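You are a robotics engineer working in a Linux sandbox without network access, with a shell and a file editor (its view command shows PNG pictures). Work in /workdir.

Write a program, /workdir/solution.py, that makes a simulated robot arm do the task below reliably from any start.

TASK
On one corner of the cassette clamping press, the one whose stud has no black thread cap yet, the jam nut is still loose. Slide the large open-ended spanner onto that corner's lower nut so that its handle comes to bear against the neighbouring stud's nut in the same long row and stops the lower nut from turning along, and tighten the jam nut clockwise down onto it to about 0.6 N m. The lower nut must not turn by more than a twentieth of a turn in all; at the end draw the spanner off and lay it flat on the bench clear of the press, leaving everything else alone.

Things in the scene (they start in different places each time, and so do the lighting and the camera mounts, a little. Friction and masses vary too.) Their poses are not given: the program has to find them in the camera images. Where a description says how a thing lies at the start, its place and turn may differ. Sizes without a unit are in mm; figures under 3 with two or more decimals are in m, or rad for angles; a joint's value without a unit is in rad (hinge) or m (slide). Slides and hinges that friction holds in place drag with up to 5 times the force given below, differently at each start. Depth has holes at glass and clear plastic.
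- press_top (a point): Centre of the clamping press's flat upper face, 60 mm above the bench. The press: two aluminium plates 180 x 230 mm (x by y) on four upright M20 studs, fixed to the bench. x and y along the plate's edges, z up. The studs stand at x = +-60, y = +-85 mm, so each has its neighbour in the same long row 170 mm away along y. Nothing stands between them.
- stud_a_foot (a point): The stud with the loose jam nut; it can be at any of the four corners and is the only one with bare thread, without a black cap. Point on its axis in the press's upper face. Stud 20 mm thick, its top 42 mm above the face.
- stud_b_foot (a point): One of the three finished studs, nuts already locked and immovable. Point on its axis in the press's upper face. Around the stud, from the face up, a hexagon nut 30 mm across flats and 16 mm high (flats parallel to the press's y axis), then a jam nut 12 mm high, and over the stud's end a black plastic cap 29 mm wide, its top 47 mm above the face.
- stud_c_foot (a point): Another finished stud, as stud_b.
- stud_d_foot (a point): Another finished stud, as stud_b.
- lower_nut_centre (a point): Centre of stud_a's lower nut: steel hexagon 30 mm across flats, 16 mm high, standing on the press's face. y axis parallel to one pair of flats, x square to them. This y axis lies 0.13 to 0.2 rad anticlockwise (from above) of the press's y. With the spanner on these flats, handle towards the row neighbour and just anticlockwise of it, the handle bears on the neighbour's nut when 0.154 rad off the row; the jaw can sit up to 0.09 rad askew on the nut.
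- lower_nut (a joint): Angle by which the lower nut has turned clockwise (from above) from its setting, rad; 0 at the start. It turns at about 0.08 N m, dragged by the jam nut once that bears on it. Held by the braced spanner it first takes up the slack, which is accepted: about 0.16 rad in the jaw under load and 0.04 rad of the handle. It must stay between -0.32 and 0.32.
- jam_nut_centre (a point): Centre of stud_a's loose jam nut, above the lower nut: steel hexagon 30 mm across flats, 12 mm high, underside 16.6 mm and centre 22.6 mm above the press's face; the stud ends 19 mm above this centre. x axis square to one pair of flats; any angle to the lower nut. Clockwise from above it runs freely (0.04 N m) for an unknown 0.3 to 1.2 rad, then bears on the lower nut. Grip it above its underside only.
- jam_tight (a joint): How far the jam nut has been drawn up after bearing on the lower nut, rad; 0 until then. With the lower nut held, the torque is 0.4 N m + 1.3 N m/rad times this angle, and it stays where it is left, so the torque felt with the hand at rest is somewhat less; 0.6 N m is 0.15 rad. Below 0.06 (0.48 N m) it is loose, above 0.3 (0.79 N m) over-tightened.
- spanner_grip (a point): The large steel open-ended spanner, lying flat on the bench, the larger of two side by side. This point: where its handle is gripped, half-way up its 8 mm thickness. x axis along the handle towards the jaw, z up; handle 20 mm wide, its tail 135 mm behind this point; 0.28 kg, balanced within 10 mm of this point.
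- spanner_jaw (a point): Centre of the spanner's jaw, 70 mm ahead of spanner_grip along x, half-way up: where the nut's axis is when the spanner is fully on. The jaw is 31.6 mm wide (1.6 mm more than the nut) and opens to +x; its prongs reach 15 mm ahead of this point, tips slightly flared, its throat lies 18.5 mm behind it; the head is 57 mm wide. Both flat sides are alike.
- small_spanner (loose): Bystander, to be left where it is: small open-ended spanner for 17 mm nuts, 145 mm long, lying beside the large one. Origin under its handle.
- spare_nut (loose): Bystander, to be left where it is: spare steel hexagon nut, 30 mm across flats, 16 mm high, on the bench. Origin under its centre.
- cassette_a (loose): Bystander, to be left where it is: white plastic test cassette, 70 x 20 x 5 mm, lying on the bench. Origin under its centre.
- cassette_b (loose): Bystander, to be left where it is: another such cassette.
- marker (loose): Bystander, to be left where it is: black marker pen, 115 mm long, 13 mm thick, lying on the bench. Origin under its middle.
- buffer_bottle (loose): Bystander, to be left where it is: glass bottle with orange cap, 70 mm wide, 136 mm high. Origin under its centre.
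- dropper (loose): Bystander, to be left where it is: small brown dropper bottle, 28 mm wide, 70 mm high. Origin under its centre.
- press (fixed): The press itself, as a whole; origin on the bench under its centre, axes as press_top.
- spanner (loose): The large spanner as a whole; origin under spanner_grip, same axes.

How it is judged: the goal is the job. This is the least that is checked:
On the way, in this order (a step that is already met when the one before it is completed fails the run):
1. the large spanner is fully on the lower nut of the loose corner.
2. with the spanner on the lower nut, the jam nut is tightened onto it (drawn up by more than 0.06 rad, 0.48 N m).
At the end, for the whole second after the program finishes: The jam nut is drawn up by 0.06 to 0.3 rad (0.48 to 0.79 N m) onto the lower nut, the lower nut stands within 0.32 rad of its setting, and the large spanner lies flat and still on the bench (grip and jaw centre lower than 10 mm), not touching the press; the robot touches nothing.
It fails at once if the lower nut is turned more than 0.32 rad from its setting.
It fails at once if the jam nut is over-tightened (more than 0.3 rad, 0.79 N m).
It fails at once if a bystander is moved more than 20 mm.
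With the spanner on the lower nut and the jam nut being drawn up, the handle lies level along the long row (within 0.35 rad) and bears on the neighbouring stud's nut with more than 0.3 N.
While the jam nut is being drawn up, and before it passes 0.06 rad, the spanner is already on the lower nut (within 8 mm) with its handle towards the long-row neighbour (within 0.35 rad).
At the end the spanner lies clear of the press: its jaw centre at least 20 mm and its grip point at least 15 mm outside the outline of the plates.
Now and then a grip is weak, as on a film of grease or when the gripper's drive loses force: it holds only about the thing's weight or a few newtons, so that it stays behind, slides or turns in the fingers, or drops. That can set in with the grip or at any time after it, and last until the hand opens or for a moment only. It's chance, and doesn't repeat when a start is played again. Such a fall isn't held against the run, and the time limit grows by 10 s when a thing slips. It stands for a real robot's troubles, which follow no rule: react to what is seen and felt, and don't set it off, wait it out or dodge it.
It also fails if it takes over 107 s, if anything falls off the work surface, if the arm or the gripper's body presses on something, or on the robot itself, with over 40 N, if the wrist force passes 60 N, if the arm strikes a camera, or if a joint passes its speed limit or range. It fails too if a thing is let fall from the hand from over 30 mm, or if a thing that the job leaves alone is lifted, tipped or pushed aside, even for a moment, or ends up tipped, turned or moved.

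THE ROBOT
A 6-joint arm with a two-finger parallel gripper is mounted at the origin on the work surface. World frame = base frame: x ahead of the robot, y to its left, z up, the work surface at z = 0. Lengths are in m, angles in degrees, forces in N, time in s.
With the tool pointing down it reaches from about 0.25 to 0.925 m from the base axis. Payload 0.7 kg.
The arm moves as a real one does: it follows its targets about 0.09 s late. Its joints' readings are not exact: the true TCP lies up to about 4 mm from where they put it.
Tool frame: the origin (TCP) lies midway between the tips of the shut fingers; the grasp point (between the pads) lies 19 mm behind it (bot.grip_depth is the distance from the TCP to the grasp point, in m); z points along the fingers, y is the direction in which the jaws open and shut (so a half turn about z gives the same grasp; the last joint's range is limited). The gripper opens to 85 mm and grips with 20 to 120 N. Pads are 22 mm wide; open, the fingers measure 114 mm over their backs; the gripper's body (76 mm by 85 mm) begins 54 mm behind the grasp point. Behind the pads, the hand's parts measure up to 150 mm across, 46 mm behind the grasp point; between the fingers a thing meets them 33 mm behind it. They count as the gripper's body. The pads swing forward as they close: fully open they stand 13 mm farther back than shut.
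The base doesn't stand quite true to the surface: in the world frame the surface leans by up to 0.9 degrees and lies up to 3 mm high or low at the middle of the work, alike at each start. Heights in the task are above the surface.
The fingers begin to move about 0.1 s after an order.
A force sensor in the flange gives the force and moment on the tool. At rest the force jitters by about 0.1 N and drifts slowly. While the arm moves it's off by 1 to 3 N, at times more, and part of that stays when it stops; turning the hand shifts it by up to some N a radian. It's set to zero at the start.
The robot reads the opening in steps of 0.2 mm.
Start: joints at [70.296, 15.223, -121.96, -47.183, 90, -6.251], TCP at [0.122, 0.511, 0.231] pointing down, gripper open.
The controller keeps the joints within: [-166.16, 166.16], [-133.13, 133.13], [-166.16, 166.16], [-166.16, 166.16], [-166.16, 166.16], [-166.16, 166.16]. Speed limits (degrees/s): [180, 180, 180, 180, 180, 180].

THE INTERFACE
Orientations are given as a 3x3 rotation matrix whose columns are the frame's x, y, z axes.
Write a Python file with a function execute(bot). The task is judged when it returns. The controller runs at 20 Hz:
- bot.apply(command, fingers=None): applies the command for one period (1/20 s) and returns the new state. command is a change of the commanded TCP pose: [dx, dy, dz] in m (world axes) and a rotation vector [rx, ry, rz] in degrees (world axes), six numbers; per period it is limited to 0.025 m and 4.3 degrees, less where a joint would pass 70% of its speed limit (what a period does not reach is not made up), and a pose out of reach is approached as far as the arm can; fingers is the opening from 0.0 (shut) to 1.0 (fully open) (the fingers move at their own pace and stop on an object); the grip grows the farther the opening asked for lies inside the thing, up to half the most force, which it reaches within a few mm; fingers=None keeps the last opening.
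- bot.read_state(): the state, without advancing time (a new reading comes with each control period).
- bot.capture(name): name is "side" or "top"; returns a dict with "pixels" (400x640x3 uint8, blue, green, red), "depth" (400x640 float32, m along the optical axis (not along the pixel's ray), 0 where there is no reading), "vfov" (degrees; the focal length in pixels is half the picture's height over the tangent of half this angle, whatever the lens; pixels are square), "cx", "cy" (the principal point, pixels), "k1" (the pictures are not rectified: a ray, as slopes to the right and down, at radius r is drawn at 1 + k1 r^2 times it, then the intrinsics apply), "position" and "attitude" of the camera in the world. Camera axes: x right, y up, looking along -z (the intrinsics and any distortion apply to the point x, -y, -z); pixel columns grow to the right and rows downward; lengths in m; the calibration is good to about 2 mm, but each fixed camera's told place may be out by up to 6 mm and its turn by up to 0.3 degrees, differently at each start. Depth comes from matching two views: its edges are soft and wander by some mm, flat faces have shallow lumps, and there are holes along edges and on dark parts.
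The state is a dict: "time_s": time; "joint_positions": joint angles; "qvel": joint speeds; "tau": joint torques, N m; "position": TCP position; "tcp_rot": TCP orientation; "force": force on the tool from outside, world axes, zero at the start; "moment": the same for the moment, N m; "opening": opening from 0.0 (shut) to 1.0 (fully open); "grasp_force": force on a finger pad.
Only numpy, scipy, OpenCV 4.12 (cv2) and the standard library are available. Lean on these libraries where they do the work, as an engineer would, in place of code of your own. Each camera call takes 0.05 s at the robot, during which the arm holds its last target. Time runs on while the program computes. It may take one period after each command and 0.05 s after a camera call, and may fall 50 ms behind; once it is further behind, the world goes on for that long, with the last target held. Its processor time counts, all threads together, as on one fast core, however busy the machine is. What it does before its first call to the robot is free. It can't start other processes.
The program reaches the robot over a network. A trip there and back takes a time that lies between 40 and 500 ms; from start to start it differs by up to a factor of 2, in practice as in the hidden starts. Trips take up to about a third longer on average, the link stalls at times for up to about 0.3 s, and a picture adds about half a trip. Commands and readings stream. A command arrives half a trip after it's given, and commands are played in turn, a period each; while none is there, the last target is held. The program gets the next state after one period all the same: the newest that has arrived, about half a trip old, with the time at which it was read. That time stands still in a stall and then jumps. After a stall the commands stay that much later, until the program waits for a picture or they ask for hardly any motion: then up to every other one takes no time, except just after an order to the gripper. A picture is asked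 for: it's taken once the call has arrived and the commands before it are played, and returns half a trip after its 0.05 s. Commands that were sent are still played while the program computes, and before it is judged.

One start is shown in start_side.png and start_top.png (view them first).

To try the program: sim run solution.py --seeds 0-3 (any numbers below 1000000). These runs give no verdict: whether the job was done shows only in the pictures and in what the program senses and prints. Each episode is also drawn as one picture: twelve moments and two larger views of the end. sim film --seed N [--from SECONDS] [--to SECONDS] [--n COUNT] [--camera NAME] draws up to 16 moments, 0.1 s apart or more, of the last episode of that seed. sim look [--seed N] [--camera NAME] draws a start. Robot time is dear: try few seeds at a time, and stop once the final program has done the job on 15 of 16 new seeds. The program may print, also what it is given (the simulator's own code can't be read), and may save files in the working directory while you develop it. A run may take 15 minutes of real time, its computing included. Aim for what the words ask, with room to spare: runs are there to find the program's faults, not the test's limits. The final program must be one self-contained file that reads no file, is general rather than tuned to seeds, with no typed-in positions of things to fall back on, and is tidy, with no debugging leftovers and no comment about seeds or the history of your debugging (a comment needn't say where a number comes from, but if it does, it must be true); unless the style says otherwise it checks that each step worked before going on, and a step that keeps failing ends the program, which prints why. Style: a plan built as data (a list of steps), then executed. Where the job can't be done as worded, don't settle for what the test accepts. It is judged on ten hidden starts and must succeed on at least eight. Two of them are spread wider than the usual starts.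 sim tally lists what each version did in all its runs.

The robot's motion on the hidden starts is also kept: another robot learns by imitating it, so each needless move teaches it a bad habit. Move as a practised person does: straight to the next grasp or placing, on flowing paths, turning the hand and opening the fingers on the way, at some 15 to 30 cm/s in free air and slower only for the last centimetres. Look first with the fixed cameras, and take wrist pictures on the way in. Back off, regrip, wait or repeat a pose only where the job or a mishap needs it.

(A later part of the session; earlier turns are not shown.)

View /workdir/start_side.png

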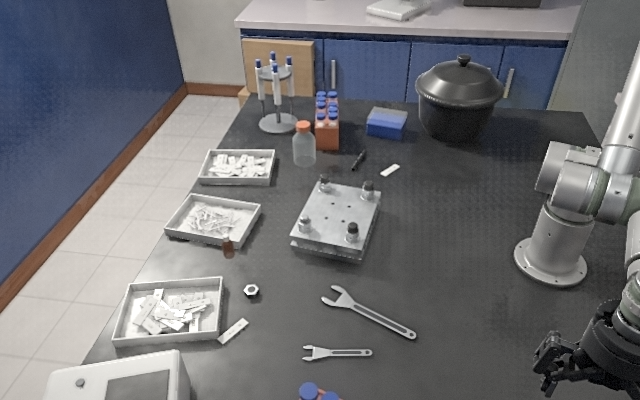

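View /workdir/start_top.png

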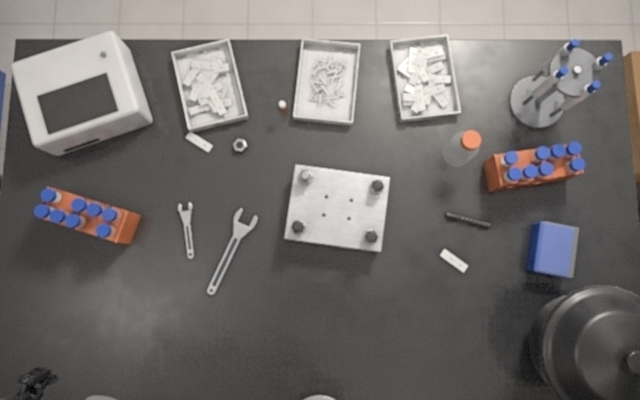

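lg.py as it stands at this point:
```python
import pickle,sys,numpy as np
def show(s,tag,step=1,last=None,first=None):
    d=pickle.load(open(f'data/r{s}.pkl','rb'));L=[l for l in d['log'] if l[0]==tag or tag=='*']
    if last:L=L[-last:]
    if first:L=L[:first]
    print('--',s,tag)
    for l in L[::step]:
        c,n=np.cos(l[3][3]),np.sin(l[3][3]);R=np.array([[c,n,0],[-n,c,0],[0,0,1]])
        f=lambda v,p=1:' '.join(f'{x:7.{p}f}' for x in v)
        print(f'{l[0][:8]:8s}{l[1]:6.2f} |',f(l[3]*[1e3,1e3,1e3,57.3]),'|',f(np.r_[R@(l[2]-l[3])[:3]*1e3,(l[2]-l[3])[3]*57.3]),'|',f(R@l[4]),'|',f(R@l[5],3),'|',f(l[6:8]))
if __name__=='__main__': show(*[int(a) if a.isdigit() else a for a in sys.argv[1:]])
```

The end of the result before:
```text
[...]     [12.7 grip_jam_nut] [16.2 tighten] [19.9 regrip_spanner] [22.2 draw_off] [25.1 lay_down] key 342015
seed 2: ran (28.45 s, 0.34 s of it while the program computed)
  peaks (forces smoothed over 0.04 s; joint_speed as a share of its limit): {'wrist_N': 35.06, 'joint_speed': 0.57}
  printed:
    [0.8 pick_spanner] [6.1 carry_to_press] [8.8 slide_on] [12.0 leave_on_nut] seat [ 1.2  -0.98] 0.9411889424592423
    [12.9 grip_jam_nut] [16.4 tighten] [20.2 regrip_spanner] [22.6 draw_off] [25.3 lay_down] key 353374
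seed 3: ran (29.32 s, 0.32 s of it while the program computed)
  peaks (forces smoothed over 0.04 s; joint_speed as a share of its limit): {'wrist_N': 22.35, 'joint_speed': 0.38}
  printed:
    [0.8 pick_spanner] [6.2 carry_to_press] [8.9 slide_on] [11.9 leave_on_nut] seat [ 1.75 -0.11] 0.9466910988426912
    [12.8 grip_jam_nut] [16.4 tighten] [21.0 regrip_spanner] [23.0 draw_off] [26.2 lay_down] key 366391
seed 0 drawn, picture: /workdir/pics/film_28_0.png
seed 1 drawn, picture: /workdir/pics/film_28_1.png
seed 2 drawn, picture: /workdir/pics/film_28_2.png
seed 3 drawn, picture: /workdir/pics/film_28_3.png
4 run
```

```bash
cd /workdir; python3 lg.py 0 slide_on 2; python3 lg.py 0 leave_on_nut 2; python3 lg.py 0 grip_jam_nut 2 44; python3 lg.py 0 tighten 2;python3 lg.py 2 grip_jam_nut 2 36; python3 lg.py 2 tighten 2
```

View /workdir/pics/film_28_2.png

```text
-- 0 slide_on
slide_on  9.03 |   599.7   -89.5   119.2   -81.3 |     0.7     0.0    -1.1    -0.0 |    14.3    -2.9    -2.8 |  -0.111  -0.536  -0.144 |    17.6    61.4
slide_on  9.12 |   599.8   -89.6   119.0   -81.3 |     1.0    -1.3    -3.5    -0.0 |    14.0    -2.9    -2.6 |  -0.105  -0.536  -0.146 |    17.6    61.4
slide_on  9.22 |   599.8   -89.5   118.8   -81.3 |     1.6    -3.6   -10.8    -0.0 |    14.5    -3.0    -2.7 |  -0.096  -0.521  -0.146 |    17.6    61.4
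slide_on  9.32 |   599.6   -89.7   117.9   -81.3 |     1.8    -4.6   -20.0    -0.0 |    13.3    -2.5    -2.8 |  -0.129  -0.487  -0.133 |    17.6    61.4
slide_on  9.42 |   600.9   -91.1   116.1   -81.4 |     0.2    -5.6   -28.7     0.1 |    14.6    -2.0    -1.7 |  -0.041  -0.557  -0.153 |    17.6    61.4
slide_on  9.53 |   598.5   -92.1   107.0   -81.4 |    -0.3    -3.0   -29.3     0.0 |    13.8    -2.2    -2.8 |  -0.102  -0.541  -0.136 |    17.6    61.4
slide_on  9.62 |   596.2   -92.1    96.3   -81.4 |     0.5    -0.1   -25.8    -0.4 |    14.6    -0.3    -3.3 |  -0.056  -0.553  -0.149 |    17.6    61.4
slide_on  9.72 |   595.7   -92.1    89.4   -81.4 |     1.7     1.4   -23.2    -1.0 |    14.3    -2.3    -2.9 |  -0.070  -0.540  -0.152 |    17.6    61.4
slide_on  9.82 |   596.2   -92.3    81.0   -81.3 |     3.2     1.5   -16.8    -1.3 |    14.0    -1.4    -2.9 |  -0.077  -0.532  -0.143 |    17.6    61.4
slide_on  9.92 |   595.8   -92.3    72.6   -81.5 |     5.0     2.0    -8.8    -1.2 |    13.6    -2.0    -3.3 |  -0.045  -0.561  -0.139 |    17.6    61.4
slide_on 10.02 |   595.5   -92.3    66.4   -82.0 |     5.8     2.4    -2.6    -0.7 |    12.7    -2.9    -4.2 |  -0.086  -0.483  -0.134 |    17.6    61.4
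slide_on 10.12 |   595.0   -93.5    62.9   -82.5 |     6.0     3.0     0.9    -0.2 |    12.7    -1.5    -3.7 |  -0.075  -0.483  -0.130 |    17.6    61.4
slide_on 10.22 |   596.4   -95.5    63.0   -82.7 |     6.0     1.9     0.8    -0.0 |    14.1    -2.8    -3.6 |  -0.081  -0.553  -0.142 |    17.6    61.4
slide_on 10.32 |   597.7   -97.1    63.8   -82.8 |     4.3     0.8     0.0     0.1 |    14.4    -2.2    -3.1 |  -0.080  -0.528  -0.148 |    17.6    61.4
slide_on 10.43 |   598.8   -99.2    64.5   -82.8 |     2.3     0.0    -0.7     0.1 |    13.4    -1.7    -3.1 |  -0.080  -0.513  -0.130 |    17.6    61.4
slide_on 10.53 |   599.6  -101.1    65.2   -82.8 |     2.8    -0.5    -1.4     0.1 |    13.8    -2.5    -3.1 |  -0.095  -0.533  -0.135 |    17.6    61.4
slide_on 10.62 |   599.6  -101.3    64.9   -82.8 |     3.5    -0.5    -1.1     0.1 |    13.7    -2.3    -3.0 |  -0.087  -0.517  -0.143 |    17.6    61.4
slide_on 10.72 |   599.5  -101.8    64.5   -82.7 |     3.0    -0.3    -0.7    -0.0 |    13.7    -2.2    -2.7 |  -0.080  -0.485  -0.141 |    17.6    61.4
slide_on 10.82 |   599.7  -103.7    64.4   -82.7 |     2.4    -0.3    -0.6     0.0 |    14.4    -2.5    -2.9 |  -0.081  -0.551  -0.149 |    17.6    61.4
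slide_on 10.92 |   599.8  -104.6    64.4   -82.8 |     3.4    -0.3    -0.6     0.0 |    12.8    -1.7    -3.0 |  -0.031  -0.404  -0.105 |    17.6    61.4
slide_on 11.03 |   599.8  -104.7    64.4   -82.7 |     3.4    -0.3    -0.6    -0.0 |    12.4    -1.8    -3.0 |  -0.013  -0.336  -0.107 |    17.6    61.4
slide_on 11.12 |   600.2  -105.5    64.5   -82.7 |     2.9    -0.5    -0.7    -0.1 |     9.9    -1.0    -3.4 |   0.228   0.256   0.071 |    17.6    61.4
slide_on 11.22 |   600.3  -105.8    64.2   -82.6 |     3.0    -0.5    -0.4    -0.1 |     6.6    -0.6    -3.0 |   0.239   0.791   0.129 |    17.6    61.4
slide_on 11.32 |   600.3  -105.8    64.2   -82.6 |     1.2    -0.1    -0.4    -0.1 |     7.0    -1.4    -3.3 |   0.219   0.726   0.107 |    17.6    61.4
slide_on 11.43 |   600.4  -106.0    64.1   -82.6 |    -1.4     0.4    -0.3    -0.2 |     6.1    -0.3    -3.9 |   0.316   0.839   0.144 |    17.6    61.4
slide_on 11.52 |   601.0  -107.3    64.6   -82.6 |    -3.7     0.1    -0.8    -0.1 |    13.7     0.6    -3.7 |   0.438  -0.487   0.068 |    17.6    61.3
slide_on 11.61 |   601.1  -107.4    64.6   -82.7 |    -2.5     0.1    -0.8    -0.0 |    13.0     1.0    -3.2 |   0.592  -0.400   0.145 |    17.6    61.4
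slide_on 11.72 |   601.1  -107.4    64.6   -82.9 |     0.0     0.2    -0.8     0.2 |    13.7     2.9    -3.4 |   0.871  -0.500   0.235 |    17.6    61.4
slide_on 11.82 |   601.2  -106.9    64.6   -83.0 |     3.0     0.3    -0.8     0.2 |    14.2     2.4    -3.1 |   0.716  -0.622   0.165 |    17.6    61.4
slide_on 11.93 |   601.2  -106.8    64.6   -83.0 |     3.5     0.5    -0.8     0.2 |    14.3     2.1    -3.4 |   0.692  -0.589   0.165 |    17.6    61.4
slide_on 12.03 |   601.4  -106.9    64.5   -82.8 |     3.4     0.4    -0.7    -0.0 |    14.4    -0.4    -3.8 |   0.262  -0.512  -0.006 |    17.6    61.4
slide_on 12.12 |   601.6  -107.2    63.9   -82.6 |     3.4     0.3    -0.1    -0.2 |    13.8    -1.3    -3.3 |  -0.018  -0.490  -0.127 |    17.6    61.4
slide_on 12.22 |   601.8  -107.7    63.8   -82.6 |     3.2     0.3     0.0    -0.2 |    13.6    -2.4    -3.4 |  -0.094  -0.513  -0.127 |    17.6    61.4
slide_on 12.32 |   602.1  -108.5    64.0   -82.7 |     4.9     0.2    -0.2    -0.3 |    12.7    -2.5    -3.2 |  -0.104  -0.491  -0.137 |    17.6    61.4
slide_on 12.43 |   602.3  -109.4    64.1   -82.7 |     6.5     0.3    -0.3    -0.3 |    13.1    -2.4    -3.7 |  -0.102  -0.509  -0.144 |    17.6    61.4
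slide_on 12.51 |   602.5  -110.4    64.2   -82.8 |     6.4     0.3    -0.4    -0.3 |    12.5    -1.6    -3.5 |  -0.062  -0.488  -0.141 |    17.6    61.4
slide_on 12.62 |   603.0  -113.3    64.3   -82.9 |     5.4     0.2    -0.5    -0.3 |    13.3    -2.3    -2.8 |  -0.089  -0.520  -0.132 |    17.6    61.4
slide_on 12.71 |   603.4  -115.6    64.3   -83.1 |     5.5     0.3    -0.5    -0.3 |    14.1    -1.9    -3.0 |  -0.056  -0.535  -0.141 |    17.6    61.4
slide_on 12.82 |   603.6  -117.0    64.3   -83.1 |     6.5     0.4    -0.5    -0.3 |    13.3    -1.7    -3.6 |  -0.064  -0.481  -0.121 |    17.6    61.4
slide_on 12.93 |   604.1  -119.0    64.3   -83.2 |     5.6     0.3    -0.5    -0.3 |    14.3    -1.9    -3.4 |  -0.076  -0.510  -0.126 |    17.6    61.4
slide_on 13.03 |   604.5  -121.5    64.3   -83.3 |     3.0     0.2    -0.5    -0.1 |    14.5    -2.4    -3.2 |  -0.174  -0.513  -0.088 |    17.6    61.4
slide_on 13.12 |   604.7  -123.5    64.1   -83.5 |     2.4     0.2    -0.3    -0.0 |    13.6    -3.1    -2.7 |  -0.248  -0.500  -0.041 |    17.6    61.4
-- 0 leave_on_nut
leave_on 13.22 |   604.7  -123.8    64.0   -83.5 |     1.0     0.1    -0.7    -0.0 |    11.4    -3.4    -2.6 |  -0.281  -0.062  -0.048 |    17.6    61.4
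leave_on 13.32 |   604.8  -123.9    64.0   -83.4 |    -0.8     0.1    -1.8    -0.0 |    10.4    -3.6    -3.2 |  -0.330   0.136  -0.076 |    17.6    61.4
leave_on 13.43 |   604.8  -124.0    63.9   -83.4 |    -0.9     0.0    -2.9    -0.1 |     6.1    -4.0    -1.6 |  -0.360   0.826  -0.037 |    17.6    61.5
leave_on 13.53 |   604.6  -124.0    63.3   -83.4 |    -0.9     0.2    -2.9    -0.1 |     7.1    -2.2    -1.9 |  -0.008   0.580  -0.088 |    17.6    61.5
leave_on 13.62 |   604.6  -124.0    62.3   -83.5 |    -0.9     0.2    -1.9     0.0 |     8.2    -2.9    -2.4 |  -0.199   0.587  -0.060 |    17.6    61.5
leave_on 13.72 |   604.9  -124.1    61.6   -83.5 |    -1.0    -0.1    -2.2     0.0 |     4.8    -6.9     6.1 |  -0.933   1.183   0.010 |    17.6    62.5
leave_on 13.82 |   605.0  -124.1    61.3   -83.5 |    -1.0    -0.2    -0.0     0.0 |     4.9    -6.5     5.8 |  -0.964   1.204   0.039 |    17.6    62.4
leave_on 13.93 |   605.1  -124.1    61.3   -83.5 |    -1.0    -0.3     0.0     0.0 |     4.2    -8.5     9.0 |  -1.289   1.410   0.081 |    17.9    62.8
-- 0 grip_jam_nut
grip_jam 15.80 |   609.5  -156.8   119.9   -32.5 |    12.7   -17.1    -4.9    20.3 |     9.4    -5.3    -0.1 |  -0.227  -0.304  -0.114 |    51.9     0.0
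grip_jam 15.91 |   610.3  -163.1   119.9   -24.4 |     9.8   -18.2    -5.0    19.6 |     8.7    -4.8    -1.3 |  -0.219  -0.261  -0.096 |    51.9     0.0
grip_jam 16.00 |   610.9  -168.4   120.0   -17.5 |     7.4   -18.9    -6.2    19.1 |     7.5    -6.5     1.3 |  -0.221  -0.247  -0.096 |    51.9     0.0
grip_jam 16.11 |   611.6  -174.7   120.0    -9.4 |     3.6   -16.4    -9.8    14.7 |     6.9    -6.7     1.0 |  -0.231  -0.202  -0.089 |    51.9     0.0
grip_jam 16.21 |   612.4  -180.3   119.8    -2.3 |     0.8   -12.1   -15.8     8.8 |     6.0    -7.4    -0.6 |  -0.216  -0.178  -0.077 |    51.9     0.0
grip_jam 16.30 |   612.8  -184.3   118.2     2.7 |    -0.5    -8.1   -21.5     3.9 |     5.7    -7.7    -0.0 |  -0.238  -0.171  -0.067 |    51.9     0.0
grip_jam 16.40 |   612.3  -186.6   113.4     5.7 |    -0.3    -5.9   -24.0     0.8 |     3.5    -7.2     0.4 |  -0.226  -0.152  -0.071 |    51.9     0.0
grip_jam 16.51 |   613.3  -188.0   106.3     6.7 |    -1.2    -4.3   -23.1    -0.1 |     5.6    -5.5     0.8 |  -0.200  -0.176  -0.070 |    51.9     0.0
grip_jam 16.61 |   613.6  -189.5    97.7     6.7 |    -1.2    -2.8   -18.2    -0.2 |     5.1    -6.2    -0.7 |  -0.216  -0.159  -0.053 |    51.9     0.0
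grip_jam 16.71 |   613.9  -190.9    91.5     6.6 |    -1.4    -1.4   -13.1    -0.1 |     4.8    -5.2     0.4 |  -0.202  -0.159  -0.070 |    51.9     0.0
grip_jam 16.81 |   614.2  -191.9    85.2     6.6 |    -1.5    -0.3    -6.9    -0.1 |     5.2    -6.0     0.4 |  -0.225  -0.173  -0.075 |    51.9     0.0
grip_jam 16.90 |   614.2  -192.4    81.2     6.5 |    -1.5     0.2    -2.9    -0.0 |     6.3    -6.9     0.3 |  -0.250  -0.196  -0.074 |    51.9     0.0
grip_jam 17.00 |   613.6  -192.4    79.3     6.5 |    -1.0     0.1    -1.0     0.0 |     5.0    -7.0     0.2 |  -0.222  -0.155  -0.068 |    51.9     0.0
grip_jam 17.11 |   613.3  -192.4    79.1     6.5 |    -0.7     0.0    -0.8     0.0 |     5.0    -6.3     1.3 |  -0.226  -0.165  -0.069 |    51.9     0.0
grip_jam 17.21 |   613.1  -192.3    78.9     6.5 |    -0.5    -0.1    -0.6     0.0 |     5.2    -6.4     0.2 |  -0.216  -0.168  -0.061 |    51.9     0.0
grip_jam 17.31 |   612.9  -192.2    78.8     6.5 |    -0.3    -0.2    -0.5     0.0 |     4.6    -6.6     0.2 |  -0.225  -0.165  -0.078 |    49.3     0.0
grip_jam 17.41 |   612.9  -192.2    78.8     6.5 |    -0.2    -0.2    -0.5     0.0 |     5.3    -6.9     0.0 |  -0.233  -0.159  -0.067 |    46.3     0.0
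grip_jam 17.50 |   612.8  -192.2    78.7     6.5 |    -0.2    -0.2    -0.4     0.0 |     4.6    -7.2     0.2 |  -0.246  -0.152  -0.065 |    43.5     0.0
grip_jam 17.60 |   612.8  -192.1    78.7     6.5 |    -0.1    -0.3    -0.4     0.0 |     4.7    -7.4    -0.4 |  -0.245  -0.151  -0.062 |    40.6     0.0
grip_jam 17.69 |   612.7  -192.1    78.7     6.5 |    -0.1    -0.3    -0.4     0.0 |     4.7    -7.1    -0.4 |  -0.251  -0.159  -0.069 |    38.1     0.0
grip_jam 17.81 |   612.8  -191.8    78.7     6.5 |    -0.3    -0.6    -0.4    -0.0 |     2.8    -2.1     2.9 |   0.611   0.243  -0.018 |    34.3     2.0
grip_jam 17.89 |   612.9  -191.3    78.7     6.5 |    -0.4    -0.9    -0.4    -0.0 |     0.9     2.0    10.7 |   1.297   0.662  -0.074 |    32.2    20.1
-- 0 tighten
tighten  18.00 |   613.0  -191.4    78.8     6.5 |    -0.7    -0.6    -0.5    -1.7 |    -3.2     3.9    17.5 |   1.872   1.429  -0.059 |    30.8    58.0
tighten  18.10 |   613.0  -191.4    78.8     6.5 |    -1.0    -0.2    -0.5    -5.2 |    -3.1     3.5    17.4 |   1.900   1.415  -0.065 |    30.8    58.0
tighten  18.20 |   613.0  -191.4    78.8     6.5 |    -1.2     0.1    -0.5    -8.5 |    -2.5     2.5    16.6 |   1.744   1.193  -0.022 |    30.8    57.9
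tighten  18.31 |   612.9  -191.3    78.9     3.7 |    -1.4     0.3    -0.6    -7.7 |    -1.0     1.1    16.7 |   1.517   1.015   0.010 |    30.8    58.0
tighten  18.41 |   612.9  -191.3    78.9     0.3 |    -1.5     0.5    -0.6    -7.3 |     0.2     0.6    16.3 |   1.308   0.797   0.000 |    30.8    58.0
tighten  18.51 |   612.8  -191.3    78.9    -2.4 |    -1.7     0.6    -0.6    -8.0 |     1.5    -0.1    15.2 |   1.154   0.602  -0.004 |    30.8    58.1
tighten  18.60 |   612.8  -191.3    78.9    -4.8 |    -1.8     0.8    -0.6    -7.9 |     1.9    -0.4    14.1 |   1.026   0.445  -0.018 |    30.8    58.1
tighten  18.71 |   612.8  -191.3    78.9    -8.1 |    -1.9     0.8    -0.6    -7.6 |     4.0    -1.2    13.9 |   0.916   0.296  -0.015 |    30.8    58.2
tighten  18.81 |   612.8  -191.3    78.9   -11.0 |    -2.0     0.9    -0.6    -7.6 |     5.5    -0.5    13.7 |   0.851   0.167  -0.039 |    30.8    58.2
tighten  18.91 |   612.7  -191.3    78.9   -13.7 |    -2.1     1.0    -0.6    -7.9 |     7.0    -2.3    12.9 |   0.768   0.044  -0.038 |    30.8    58.3
tighten  19.00 |   612.7  -191.3    78.9   -16.5 |    -2.2     1.0    -0.6    -8.0 |     6.1    -3.6    12.5 |   0.726   0.027  -0.038 |    30.8    58.3
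tighten  19.11 |   612.7  -191.3    79.0   -19.7 |    -2.3     1.0    -0.7    -7.8 |     6.7    -2.4    12.7 |   0.719  -0.028  -0.032 |    30.8    58.3
tighten  19.21 |   612.7  -191.3    79.0   -22.5 |    -2.3     1.0    -0.7    -7.8 |     7.1    -2.2    12.7 |   0.688  -0.058  -0.042 |    30.8    58.3
tighten  19.31 |   612.7  -191.3    79.0   -25.4 |    -2.4     1.0    -0.7    -7.8 |     6.6    -3.5    11.6 |   0.621  -0.023  -0.038 |    30.8    58.3
tighten  19.41 |   612.7  -191.3    79.0   -28.5 |    -2.5     1.0    -0.7    -7.5 |     8.0    -2.6    11.5 |   0.611  -0.068  -0.059 |    30.8    58.3
tighten  19.51 |   612.7  -191.3    79.0   -31.3 |    -2.6     1.0    -0.7    -7.6 |     8.7    -2.8    12.1 |   0.575  -0.055  -0.053 |    30.8    58.3
tighten  19.60 |   612.7  -191.3    79.0   -34.0 |    -2.7     1.0    -0.7    -8.1 |     8.6    -1.9    11.3 |   0.551  -0.040  -0.058 |    30.8    58.4
tighten  19.70 |   612.7  -191.3    79.0   -36.9 |    -2.8     1.0    -0.7    -8.0 |     9.2    -3.3    11.4 |   0.503  -0.038  -0.069 |    30.8    58.4
tighten  19.79 |   612.7  -191.3    79.0   -39.6 |    -2.9     0.9    -0.7    -8.0 |     8.4    -3.3    11.7 |   0.457  -0.033   0.121 |    30.5    58.3
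tighten  19.90 |   612.7  -191.3    79.0   -42.7 |    -3.0     0.8    -0.7    -7.9 |     8.8    -3.8    12.3 |   0.444  -0.044   0.274 |    30.5    58.5
tighten  20.00 |   612.7  -191.3    79.0   -45.5 |    -3.0     0.8    -0.7    -7.9 |     9.1    -2.3    11.7 |   0.418  -0.004   0.269 |    30.5    58.5
tighten  20.10 |   612.7  -191.3    79.0   -48.3 |    -3.1     0.7    -0.7    -8.1 |    10.3    -3.4    11.9 |   0.358  -0.013   0.311 |    30.5    58.3
tighten  20.19 |   612.7  -191.3    79.0   -51.0 |    -3.2     0.6    -0.7    -7.5 |     9.9    -3.0    12.6 |   0.297   0.004   0.346 |    30.5    58.3
tighten  20.31 |   612.7  -191.3    79.0   -54.4 |    -3.3     0.4    -0.7    -5.4 |     9.5    -2.7    11.8 |   0.256   0.004   0.412 |    30.5    58.3
tighten  20.41 |   612.7  -191.3    79.0   -57.1 |    -3.3     0.3    -0.7    -4.1 |     9.6    -2.8    11.9 |   0.215   0.026   0.452 |    30.5    58.3
tighten  20.50 |   612.7  -191.3    79.0   -59.1 |    -3.4     0.2    -0.7    -2.3 |    10.4    -3.1    11.8 |   0.189   0.027   0.492 |    30.5    58.3
tighten  20.61 |   612.7  -191.3    79.0   -60.2 |    -3.5     0.2    -0.7    -1.7 |    10.1    -2.1    11.8 |   0.223   0.070   0.510 |    30.5    58.3
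tighten  20.71 |   612.7  -191.3    79.0   -61.1 |    -3.5     0.2    -0.7    -0.8 |     9.9    -2.3    11.4 |   0.207   0.072   0.525 |    30.5    58.3
tighten  20.81 |   612.7  -191.3    79.0   -61.5 |    -3.5     0.1    -0.7    -0.4 |     9.8    -3.4    12.4 |   0.180   0.080   0.530 |    30.5    58.3
tighten  20.91 |   612.7  -191.3    79.0   -61.9 |    -3.5     0.1    -0.7    -0.0 |    10.0    -3.1    11.8 |   0.174   0.074   0.536 |    30.5    58.3
tighten  21.01 |   612.7  -191.3    79.0   -62.0 |    -3.5     0.1    -0.7     0.0 |     9.8    -3.1    12.0 |   0.171   0.085   0.543 |    30.5    58.3
tighten  21.11 |   612.7  -191.3    79.0   -62.0 |    -3.5     0.1    -0.7     0.1 |    10.2    -3.2    12.3 |   0.169   0.073   0.542 |    30.5    58.3
tighten  21.20 |   612.7  -191.3    79.0   -62.0 |    -3.5     0.1    -0.7     0.1 |     9.9    -2.9    12.2 |   0.175   0.058   0.523 |    30.5    58.4
tighten  21.29 |   612.7  -191.3    79.0   -62.0 |    -3.5     0.1    -0.7     0.1 |    10.1    -2.7    11.9 |   0.180   0.062   0.519 |    30.5    58.4
tighten  21.40 |   612.7  -191.3    79.0   -62.0 |    -3.5     0.1    -0.7     0.1 |     9.9    -2.8    12.2 |   0.176   0.058   0.512 |    30.5    58.4
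tighten  21.51 |   612.7  -191.3    79.0   -62.0 |    -3.5     0.1    -0.7     0.1 |     9.8    -3.0    12.1 |   0.182   0.071   0.519 |    30.5    58.4
tighten  21.60 |   612.7  -191.3    79.0   -62.0 |    -3.5     0.1    -0.7     0.1 |    10.3    -2.8    12.3 |   0.182   0.059   0.518 |    30.5    58.4
tighten  21.71 |   612.7  -191.3    79.0   -62.0 |    -3.5     0.1    -0.7     0.1 |     9.9    -2.9    11.9 |   0.180   0.064   0.514 |    30.5    58.4
tighten  21.81 |   612.7  -191.3    79.0   -62.0 |    -3.5     0.1    -0.7     0.1 |     9.9    -3.1    12.0 |   0.174   0.071   0.525 |    30.5    58.4
tighten  21.91 |   612.7  -191.3    79.0   -62.0 |    -3.5     0.1    -0.7     0.1 |    10.0    -2.9    12.1 |   0.170   0.064   0.524 |    30.5    58.4
tighten  22.00 |   612.7  -191.3    78.9   -62.0 |    -3.5     0.1    -0.6     0.1 |    10.4    -2.5     9.3 |   0.255  -0.035   0.538 |    31.2    45.6
tighten  22.11 |   610.7  -191.1    77.6   -62.1 |    -2.4     1.8     0.7     0.2 |    12.8    -4.0    -0.0 |  -0.158  -0.409  -0.138 |    46.3     0.0
tighten  22.20 |   610.1  -191.1    77.2   -62.2 |    -2.1     2.2     1.1     0.2 |    13.1    -4.2    -0.4 |  -0.170  -0.452  -0.136 |    51.9     0.0
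tighten  22.30 |   610.2  -190.1    77.1   -62.1 |    -1.3     1.7     1.2     0.2 |    12.6    -3.8    -0.1 |  -0.146  -0.440  -0.139 |    51.9     0.0
tighten  22.41 |   610.4  -189.0    76.9   -62.0 |    -0.3     1.0     1.4     0.1 |    12.8    -3.7    -0.2 |  -0.133  -0.447  -0.126 |    51.9     0.0
tighten  22.50 |   610.6  -188.4    77.4   -62.0 |     0.1     0.5     0.9     0.0 |    12.8    -4.1    -0.1 |  -0.145  -0.446  -0.134 |    51.9     0.0
tighten  22.61 |   610.9  -188.0    78.1   -61.9 |     0.2     0.1     0.2     0.0 |    12.7    -5.0    -0.1 |  -0.159  -0.440  -0.135 |    51.9     0.0
tighten  22.71 |   611.0  -187.9    78.4   -61.9 |     0.3    -0.1    -0.1    -0.0 |    13.3    -3.9    -0.7 |  -0.159  -0.442  -0.149 |    51.9     0.0
-- 2 grip_jam_nut
grip_jam 14.62 |   450.7  -148.7   119.5    14.3 |    -6.2   -14.7    -7.1   -14.0 |    -2.2     0.4     0.5 |   0.027   0.000  -0.018 |    51.9     0.0
grip_jam 14.72 |   450.5  -155.2   119.2     7.3 |    -3.7   -10.9   -12.0    -9.3 |    -0.8    -0.0     0.2 |  -0.002   0.005  -0.017 |    51.9     0.0
grip_jam 14.82 |   449.8  -160.1   117.0     1.8 |    -1.8    -6.7   -16.7    -4.2 |    -2.7    -1.4    -0.3 |   0.004   0.022  -0.036 |    51.9     0.0
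grip_jam 14.92 |   449.8  -162.9   112.6    -1.0 |    -1.6    -4.0   -19.6    -1.4 |    -3.7    -1.1     0.7 |  -0.009   0.009  -0.039 |    51.9     0.0
grip_jam 15.02 |   451.2  -164.7   106.0    -1.9 |    -2.9    -2.2   -20.0    -0.5 |    -2.9    -2.2     0.8 |   0.006  -0.002  -0.041 |    51.9     0.0
grip_jam 15.11 |   451.8  -166.1    98.4    -2.1 |    -3.6    -0.9   -17.4    -0.3 |    -3.5    -1.2     0.9 |  -0.010  -0.020  -0.029 |    51.9     0.0
grip_jam 15.21 |   450.5  -166.3    89.6    -2.2 |    -2.2    -0.6   -10.9    -0.2 |    -1.2     0.2    -0.8 |   0.002  -0.003  -0.032 |    51.9     0.0
grip_jam 15.32 |   449.2  -166.4    82.4    -2.3 |    -0.9    -0.5    -4.1    -0.1 |    -2.8    -0.8     1.3 |  -0.012  -0.008  -0.031 |    51.9     0.0
grip_jam 15.41 |   448.6  -166.5    79.3    -2.4 |    -0.4    -0.4    -1.0    -0.0 |    -1.2    -1.4     1.0 |  -0.007   0.009  -0.019 |    51.9     0.0
grip_jam 15.52 |   448.5  -166.6    78.7    -2.4 |    -0.3    -0.3    -0.4    -0.0 |    -2.1    -1.2     1.5 |  -0.017   0.003  -0.033 |    51.9     0.0
grip_jam 15.62 |   448.5  -166.6    78.7    -2.4 |    -0.3    -0.2    -0.4    -0.0 |    -2.1    -0.8     1.3 |  -0.019   0.001  -0.034 |    51.9     0.0
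grip_jam 15.72 |   448.4  -166.6    78.7    -2.4 |    -0.2    -0.3    -0.4    -0.0 |    -1.9    -1.3     1.2 |  -0.009   0.003  -0.042 |    49.6     0.0
grip_jam 15.82 |   448.3  -166.6    78.7    -2.4 |    -0.1    -0.3    -0.4     0.0 |    -2.1    -0.8     1.1 |  -0.012  -0.004  -0.026 |    46.5     0.0
grip_jam 15.91 |   448.3  -166.6    78.7    -2.4 |    -0.1    -0.3    -0.4     0.0 |    -2.1    -0.7     1.0 |  -0.016  -0.005  -0.042 |    43.9     0.0
grip_jam 16.02 |   448.3  -166.6    78.7    -2.4 |    -0.1    -0.3    -0.4     0.0 |    -2.1    -1.3     1.5 |  -0.016  -0.004  -0.033 |    40.6     0.0
grip_jam 16.11 |   448.3  -166.6    78.7    -2.4 |    -0.0    -0.3    -0.4     0.0 |    -2.4    -1.0     1.3 |  -0.017  -0.005  -0.031 |    38.1     0.0
grip_jam 16.22 |   448.3  -167.3    78.9    -2.4 |    -0.1     0.4    -0.6     0.0 |    -3.0    -9.7     3.0 |  -1.512   0.226  -0.047 |    34.5     3.9
grip_jam 16.32 |   448.3  -168.0    79.2    -2.5 |    -0.2     0.8    -0.9     0.1 |    -4.2    -6.3     7.2 |  -0.907   0.466  -0.005 |    31.9    31.7
-- 2 tighten
tighten  16.41 |   448.4  -168.0    79.3    -2.5 |    -0.4     0.7    -1.0    -1.6 |    -7.5    -4.8    10.6 |  -0.625   1.037  -0.009 |    30.8    58.9
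tighten  16.52 |   448.4  -168.0    79.3    -2.5 |    -0.6     0.6    -1.0    -5.1 |    -7.3    -4.7    10.8 |  -0.633   1.045  -0.002 |    30.8    58.9
tighten  16.61 |   448.4  -168.1    79.3    -3.7 |    -0.7     0.5    -1.0    -7.3 |    -7.5    -2.1    10.9 |  -0.223   0.902   0.011 |    30.8    58.9
tighten  16.72 |   448.4  -168.1    79.3    -7.1 |    -0.9     0.4    -1.0    -7.4 |    -7.3    -3.1    11.0 |  -0.136   0.893   0.033 |    30.8    58.9
tighten  16.79 |   448.4  -168.0    79.3    -9.6 |    -1.0     0.4    -1.0    -8.3 |    -5.8    -3.1    10.0 |  -0.161   0.650   0.017 |    30.8    58.9
tighten  16.79 |   448.4  -168.0    79.3    -9.6 |    -1.1     0.3    -1.0    -9.3 |    -5.8    -3.1    10.0 |  -0.161   0.650   0.017 |    30.8    58.9
tighten  17.02 |   448.3  -168.0    79.3   -15.8 |    -1.2     0.1    -1.0    -4.8 |    -3.5    -2.1     8.1 |  -0.150   0.364   0.011 |    30.8    58.7
tighten  17.12 |   448.3  -168.0    79.3   -17.3 |    -1.2     0.1    -1.0    -6.7 |    -4.2    -1.3     8.4 |  -0.156   0.309   0.008 |    30.8    58.7
tighten  17.22 |   448.3  -167.9    79.4   -18.8 |    -1.2    -0.0    -1.1    -8.6 |    -3.6    -2.2     7.5 |  -0.164   0.162   0.004 |    30.8    58.7
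tighten  17.32 |   448.3  -167.9    79.4   -21.5 |    -1.2    -0.1    -1.1    -7.7 |    -3.0    -1.5     8.2 |  -0.128   0.103   0.014 |    30.8    58.7
tighten  17.41 |   448.3  -167.9    79.4   -24.6 |    -1.2    -0.2    -1.1    -7.8 |    -3.0    -1.6     6.6 |  -0.083   0.041   0.028 |    30.8    58.8
tighten  17.52 |   448.3  -167.9    79.4   -27.5 |    -1.2    -0.3    -1.1    -8.0 |    -2.0    -1.9     6.9 |  -0.020   0.017   0.306 |    30.8    59.7
tighten  17.62 |   448.3  -167.8    79.4   -30.1 |    -1.2    -0.4    -1.1    -7.9 |    -1.2    -2.1     7.7 |  -0.001   0.015   0.309 |    30.8    59.6
tighten  17.71 |   448.3  -167.8    79.4   -32.8 |    -1.2    -0.5    -1.1    -7.8 |    -1.4    -2.5     6.5 |   0.094  -0.007   0.390 |    30.8    59.9
tighten  17.81 |   448.4  -167.8    79.4   -35.8 |    -1.2    -0.6    -1.1    -6.8 |    -2.4    -1.4     7.1 |   0.089  -0.014   0.434 |    30.8    60.1
tighten  17.92 |   448.4  -167.8    79.4   -38.6 |    -1.1    -0.6    -1.1    -4.4 |    -1.5    -1.9     6.9 |   0.167   0.018   0.495 |    30.8    60.2
tighten  18.01 |   448.4  -167.8    79.4   -40.7 |    -1.1    -0.6    -1.1    -2.5 |    -1.8    -1.8     7.2 |   0.169   0.003   0.537 |    30.8    60.4
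tighten  18.12 |   448.4  -167.8    79.4   -42.5 |    -1.1    -0.7    -1.1    -1.4 |    -2.3    -0.5     7.1 |   0.219   0.014   0.548 |    30.8    60.4
tighten  18.22 |   448.4  -167.8    79.4   -43.0 |    -1.1    -0.6    -1.1    -1.3 |    -2.2    -0.4     7.7 |   0.232   0.015   0.574 |    30.8    60.5
tighten  18.31 |   448.4  -167.7    79.4   -43.5 |    -1.1    -0.6    -1.1    -0.8 |    -2.7    -0.2     7.4 |   0.256   0.007   0.553 |    30.8    60.5
tighten  18.42 |   448.4  -167.7    79.4   -44.1 |    -1.1    -0.7    -1.1    -0.2 |    -2.6    -1.4     7.0 |   0.224   0.021   0.574 |    30.8    60.5
tighten  18.52 |   448.4  -167.7    79.4   -44.2 |    -1.1    -0.7    -1.1    -0.1 |    -3.0    -1.0     7.0 |   0.221   0.012   0.584 |    30.8    60.5
tighten  18.61 |   448.4  -167.7    79.4   -44.2 |    -1.1    -0.7    -1.1    -0.1 |    -2.8    -1.2     7.0 |   0.216   0.008   0.576 |    30.8    60.5
tighten  18.71 |   448.4  -167.7    79.4   -44.2 |    -1.1    -0.7    -1.1    -0.1 |    -2.8    -0.8     7.1 |   0.222  -0.001   0.582 |    30.8    60.5
tighten  18.81 |   448.4  -167.7    79.4   -44.2 |    -1.1    -0.7    -1.1    -0.1 |    -2.6    -1.2     7.2 |   0.232   0.009   0.583 |    30.8    60.5
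tighten  18.92 |   448.4  -167.7    79.4   -44.2 |    -1.1    -0.7    -1.1    -0.1 |    -2.8    -1.1     7.2 |   0.219   0.002   0.578 |    30.8    60.5
tighten  18.97 |   448.4  -167.7    79.4   -44.2 |    -1.1    -0.7    -1.1    -0.1 |    -2.8    -0.8     7.1 |   0.229   0.007   0.587 |    30.8    60.5
tighten  18.97 |   448.4  -167.7    79.4   -44.2 |    -1.1    -0.7    -1.1    -0.1 |    -2.8    -0.8     7.1 |   0.229   0.007   0.587 |    30.8    60.5
tighten  19.22 |   448.4  -167.7    79.4   -44.2 |    -1.1    -0.7    -1.1    -0.1 |    -2.7    -1.1     6.8 |   0.219   0.010   0.578 |    30.8    60.5
tighten  19.32 |   448.4  -167.7    79.4   -44.2 |    -1.1    -0.7    -1.1    -0.1 |    -2.7    -0.8     7.3 |   0.217   0.009   0.588 |    30.8    60.5
tighten  19.42 |   448.4  -167.7    79.4   -44.2 |    -1.1    -0.7    -1.1    -0.1 |    -2.8    -1.0     7.0 |   0.227   0.002   0.577 |    30.8    60.5
tighten  19.52 |   448.1  -167.6    79.2   -44.3 |    -0.8    -0.6    -0.9     0.0 |    -2.0    -2.2     1.1 |   0.027  -0.023  -0.031 |    38.1     0.0
tighten  19.62 |   447.7  -167.4    79.1   -44.3 |    -0.4    -0.4    -0.8     0.0 |    -2.8    -3.3     0.2 |   0.009  -0.013  -0.031 |    51.4     0.0
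tighten  19.72 |   447.6  -167.3    78.9   -44.3 |    -0.2    -0.4    -0.6     0.0 |    -1.8    -3.1     0.5 |  -0.001  -0.009  -0.046 |    51.9     0.0
tighten  19.81 |   447.4  -167.3    78.8   -44.3 |    -0.0    -0.3    -0.5     0.0 |    -2.3    -2.5     0.1 |   0.004  -0.013  -0.030 |    51.9     0.0
tighten  19.92 |   447.3  -167.2    78.7   -44.3 |     0.1    -0.3    -0.4     0.0 |    -2.1    -2.6    -0.0 |   0.015  -0.007  -0.017 |    51.9     0.0
tighten  20.02 |   447.2  -167.2    78.6   -44.3 |     0.2    -0.3    -0.3     0.0 |    -2.1    -2.4    -0.2 |   0.002  -0.011  -0.032 |    51.9     0.0
tighten  20.12 |   447.1  -167.2    78.6   -44.3 |     0.2    -0.2    -0.3     0.0 |    -1.9    -2.4     0.0 |   0.011  -0.013  -0.022 |    51.9     0.0
tighten  20.22 |   447.1  -167.2    78.6   -44.3 |     0.2    -0.1    -0.3     0.0 |    -2.2    -2.8    -0.1 |   0.015  -0.012  -0.027 |    51.9     0.0
```

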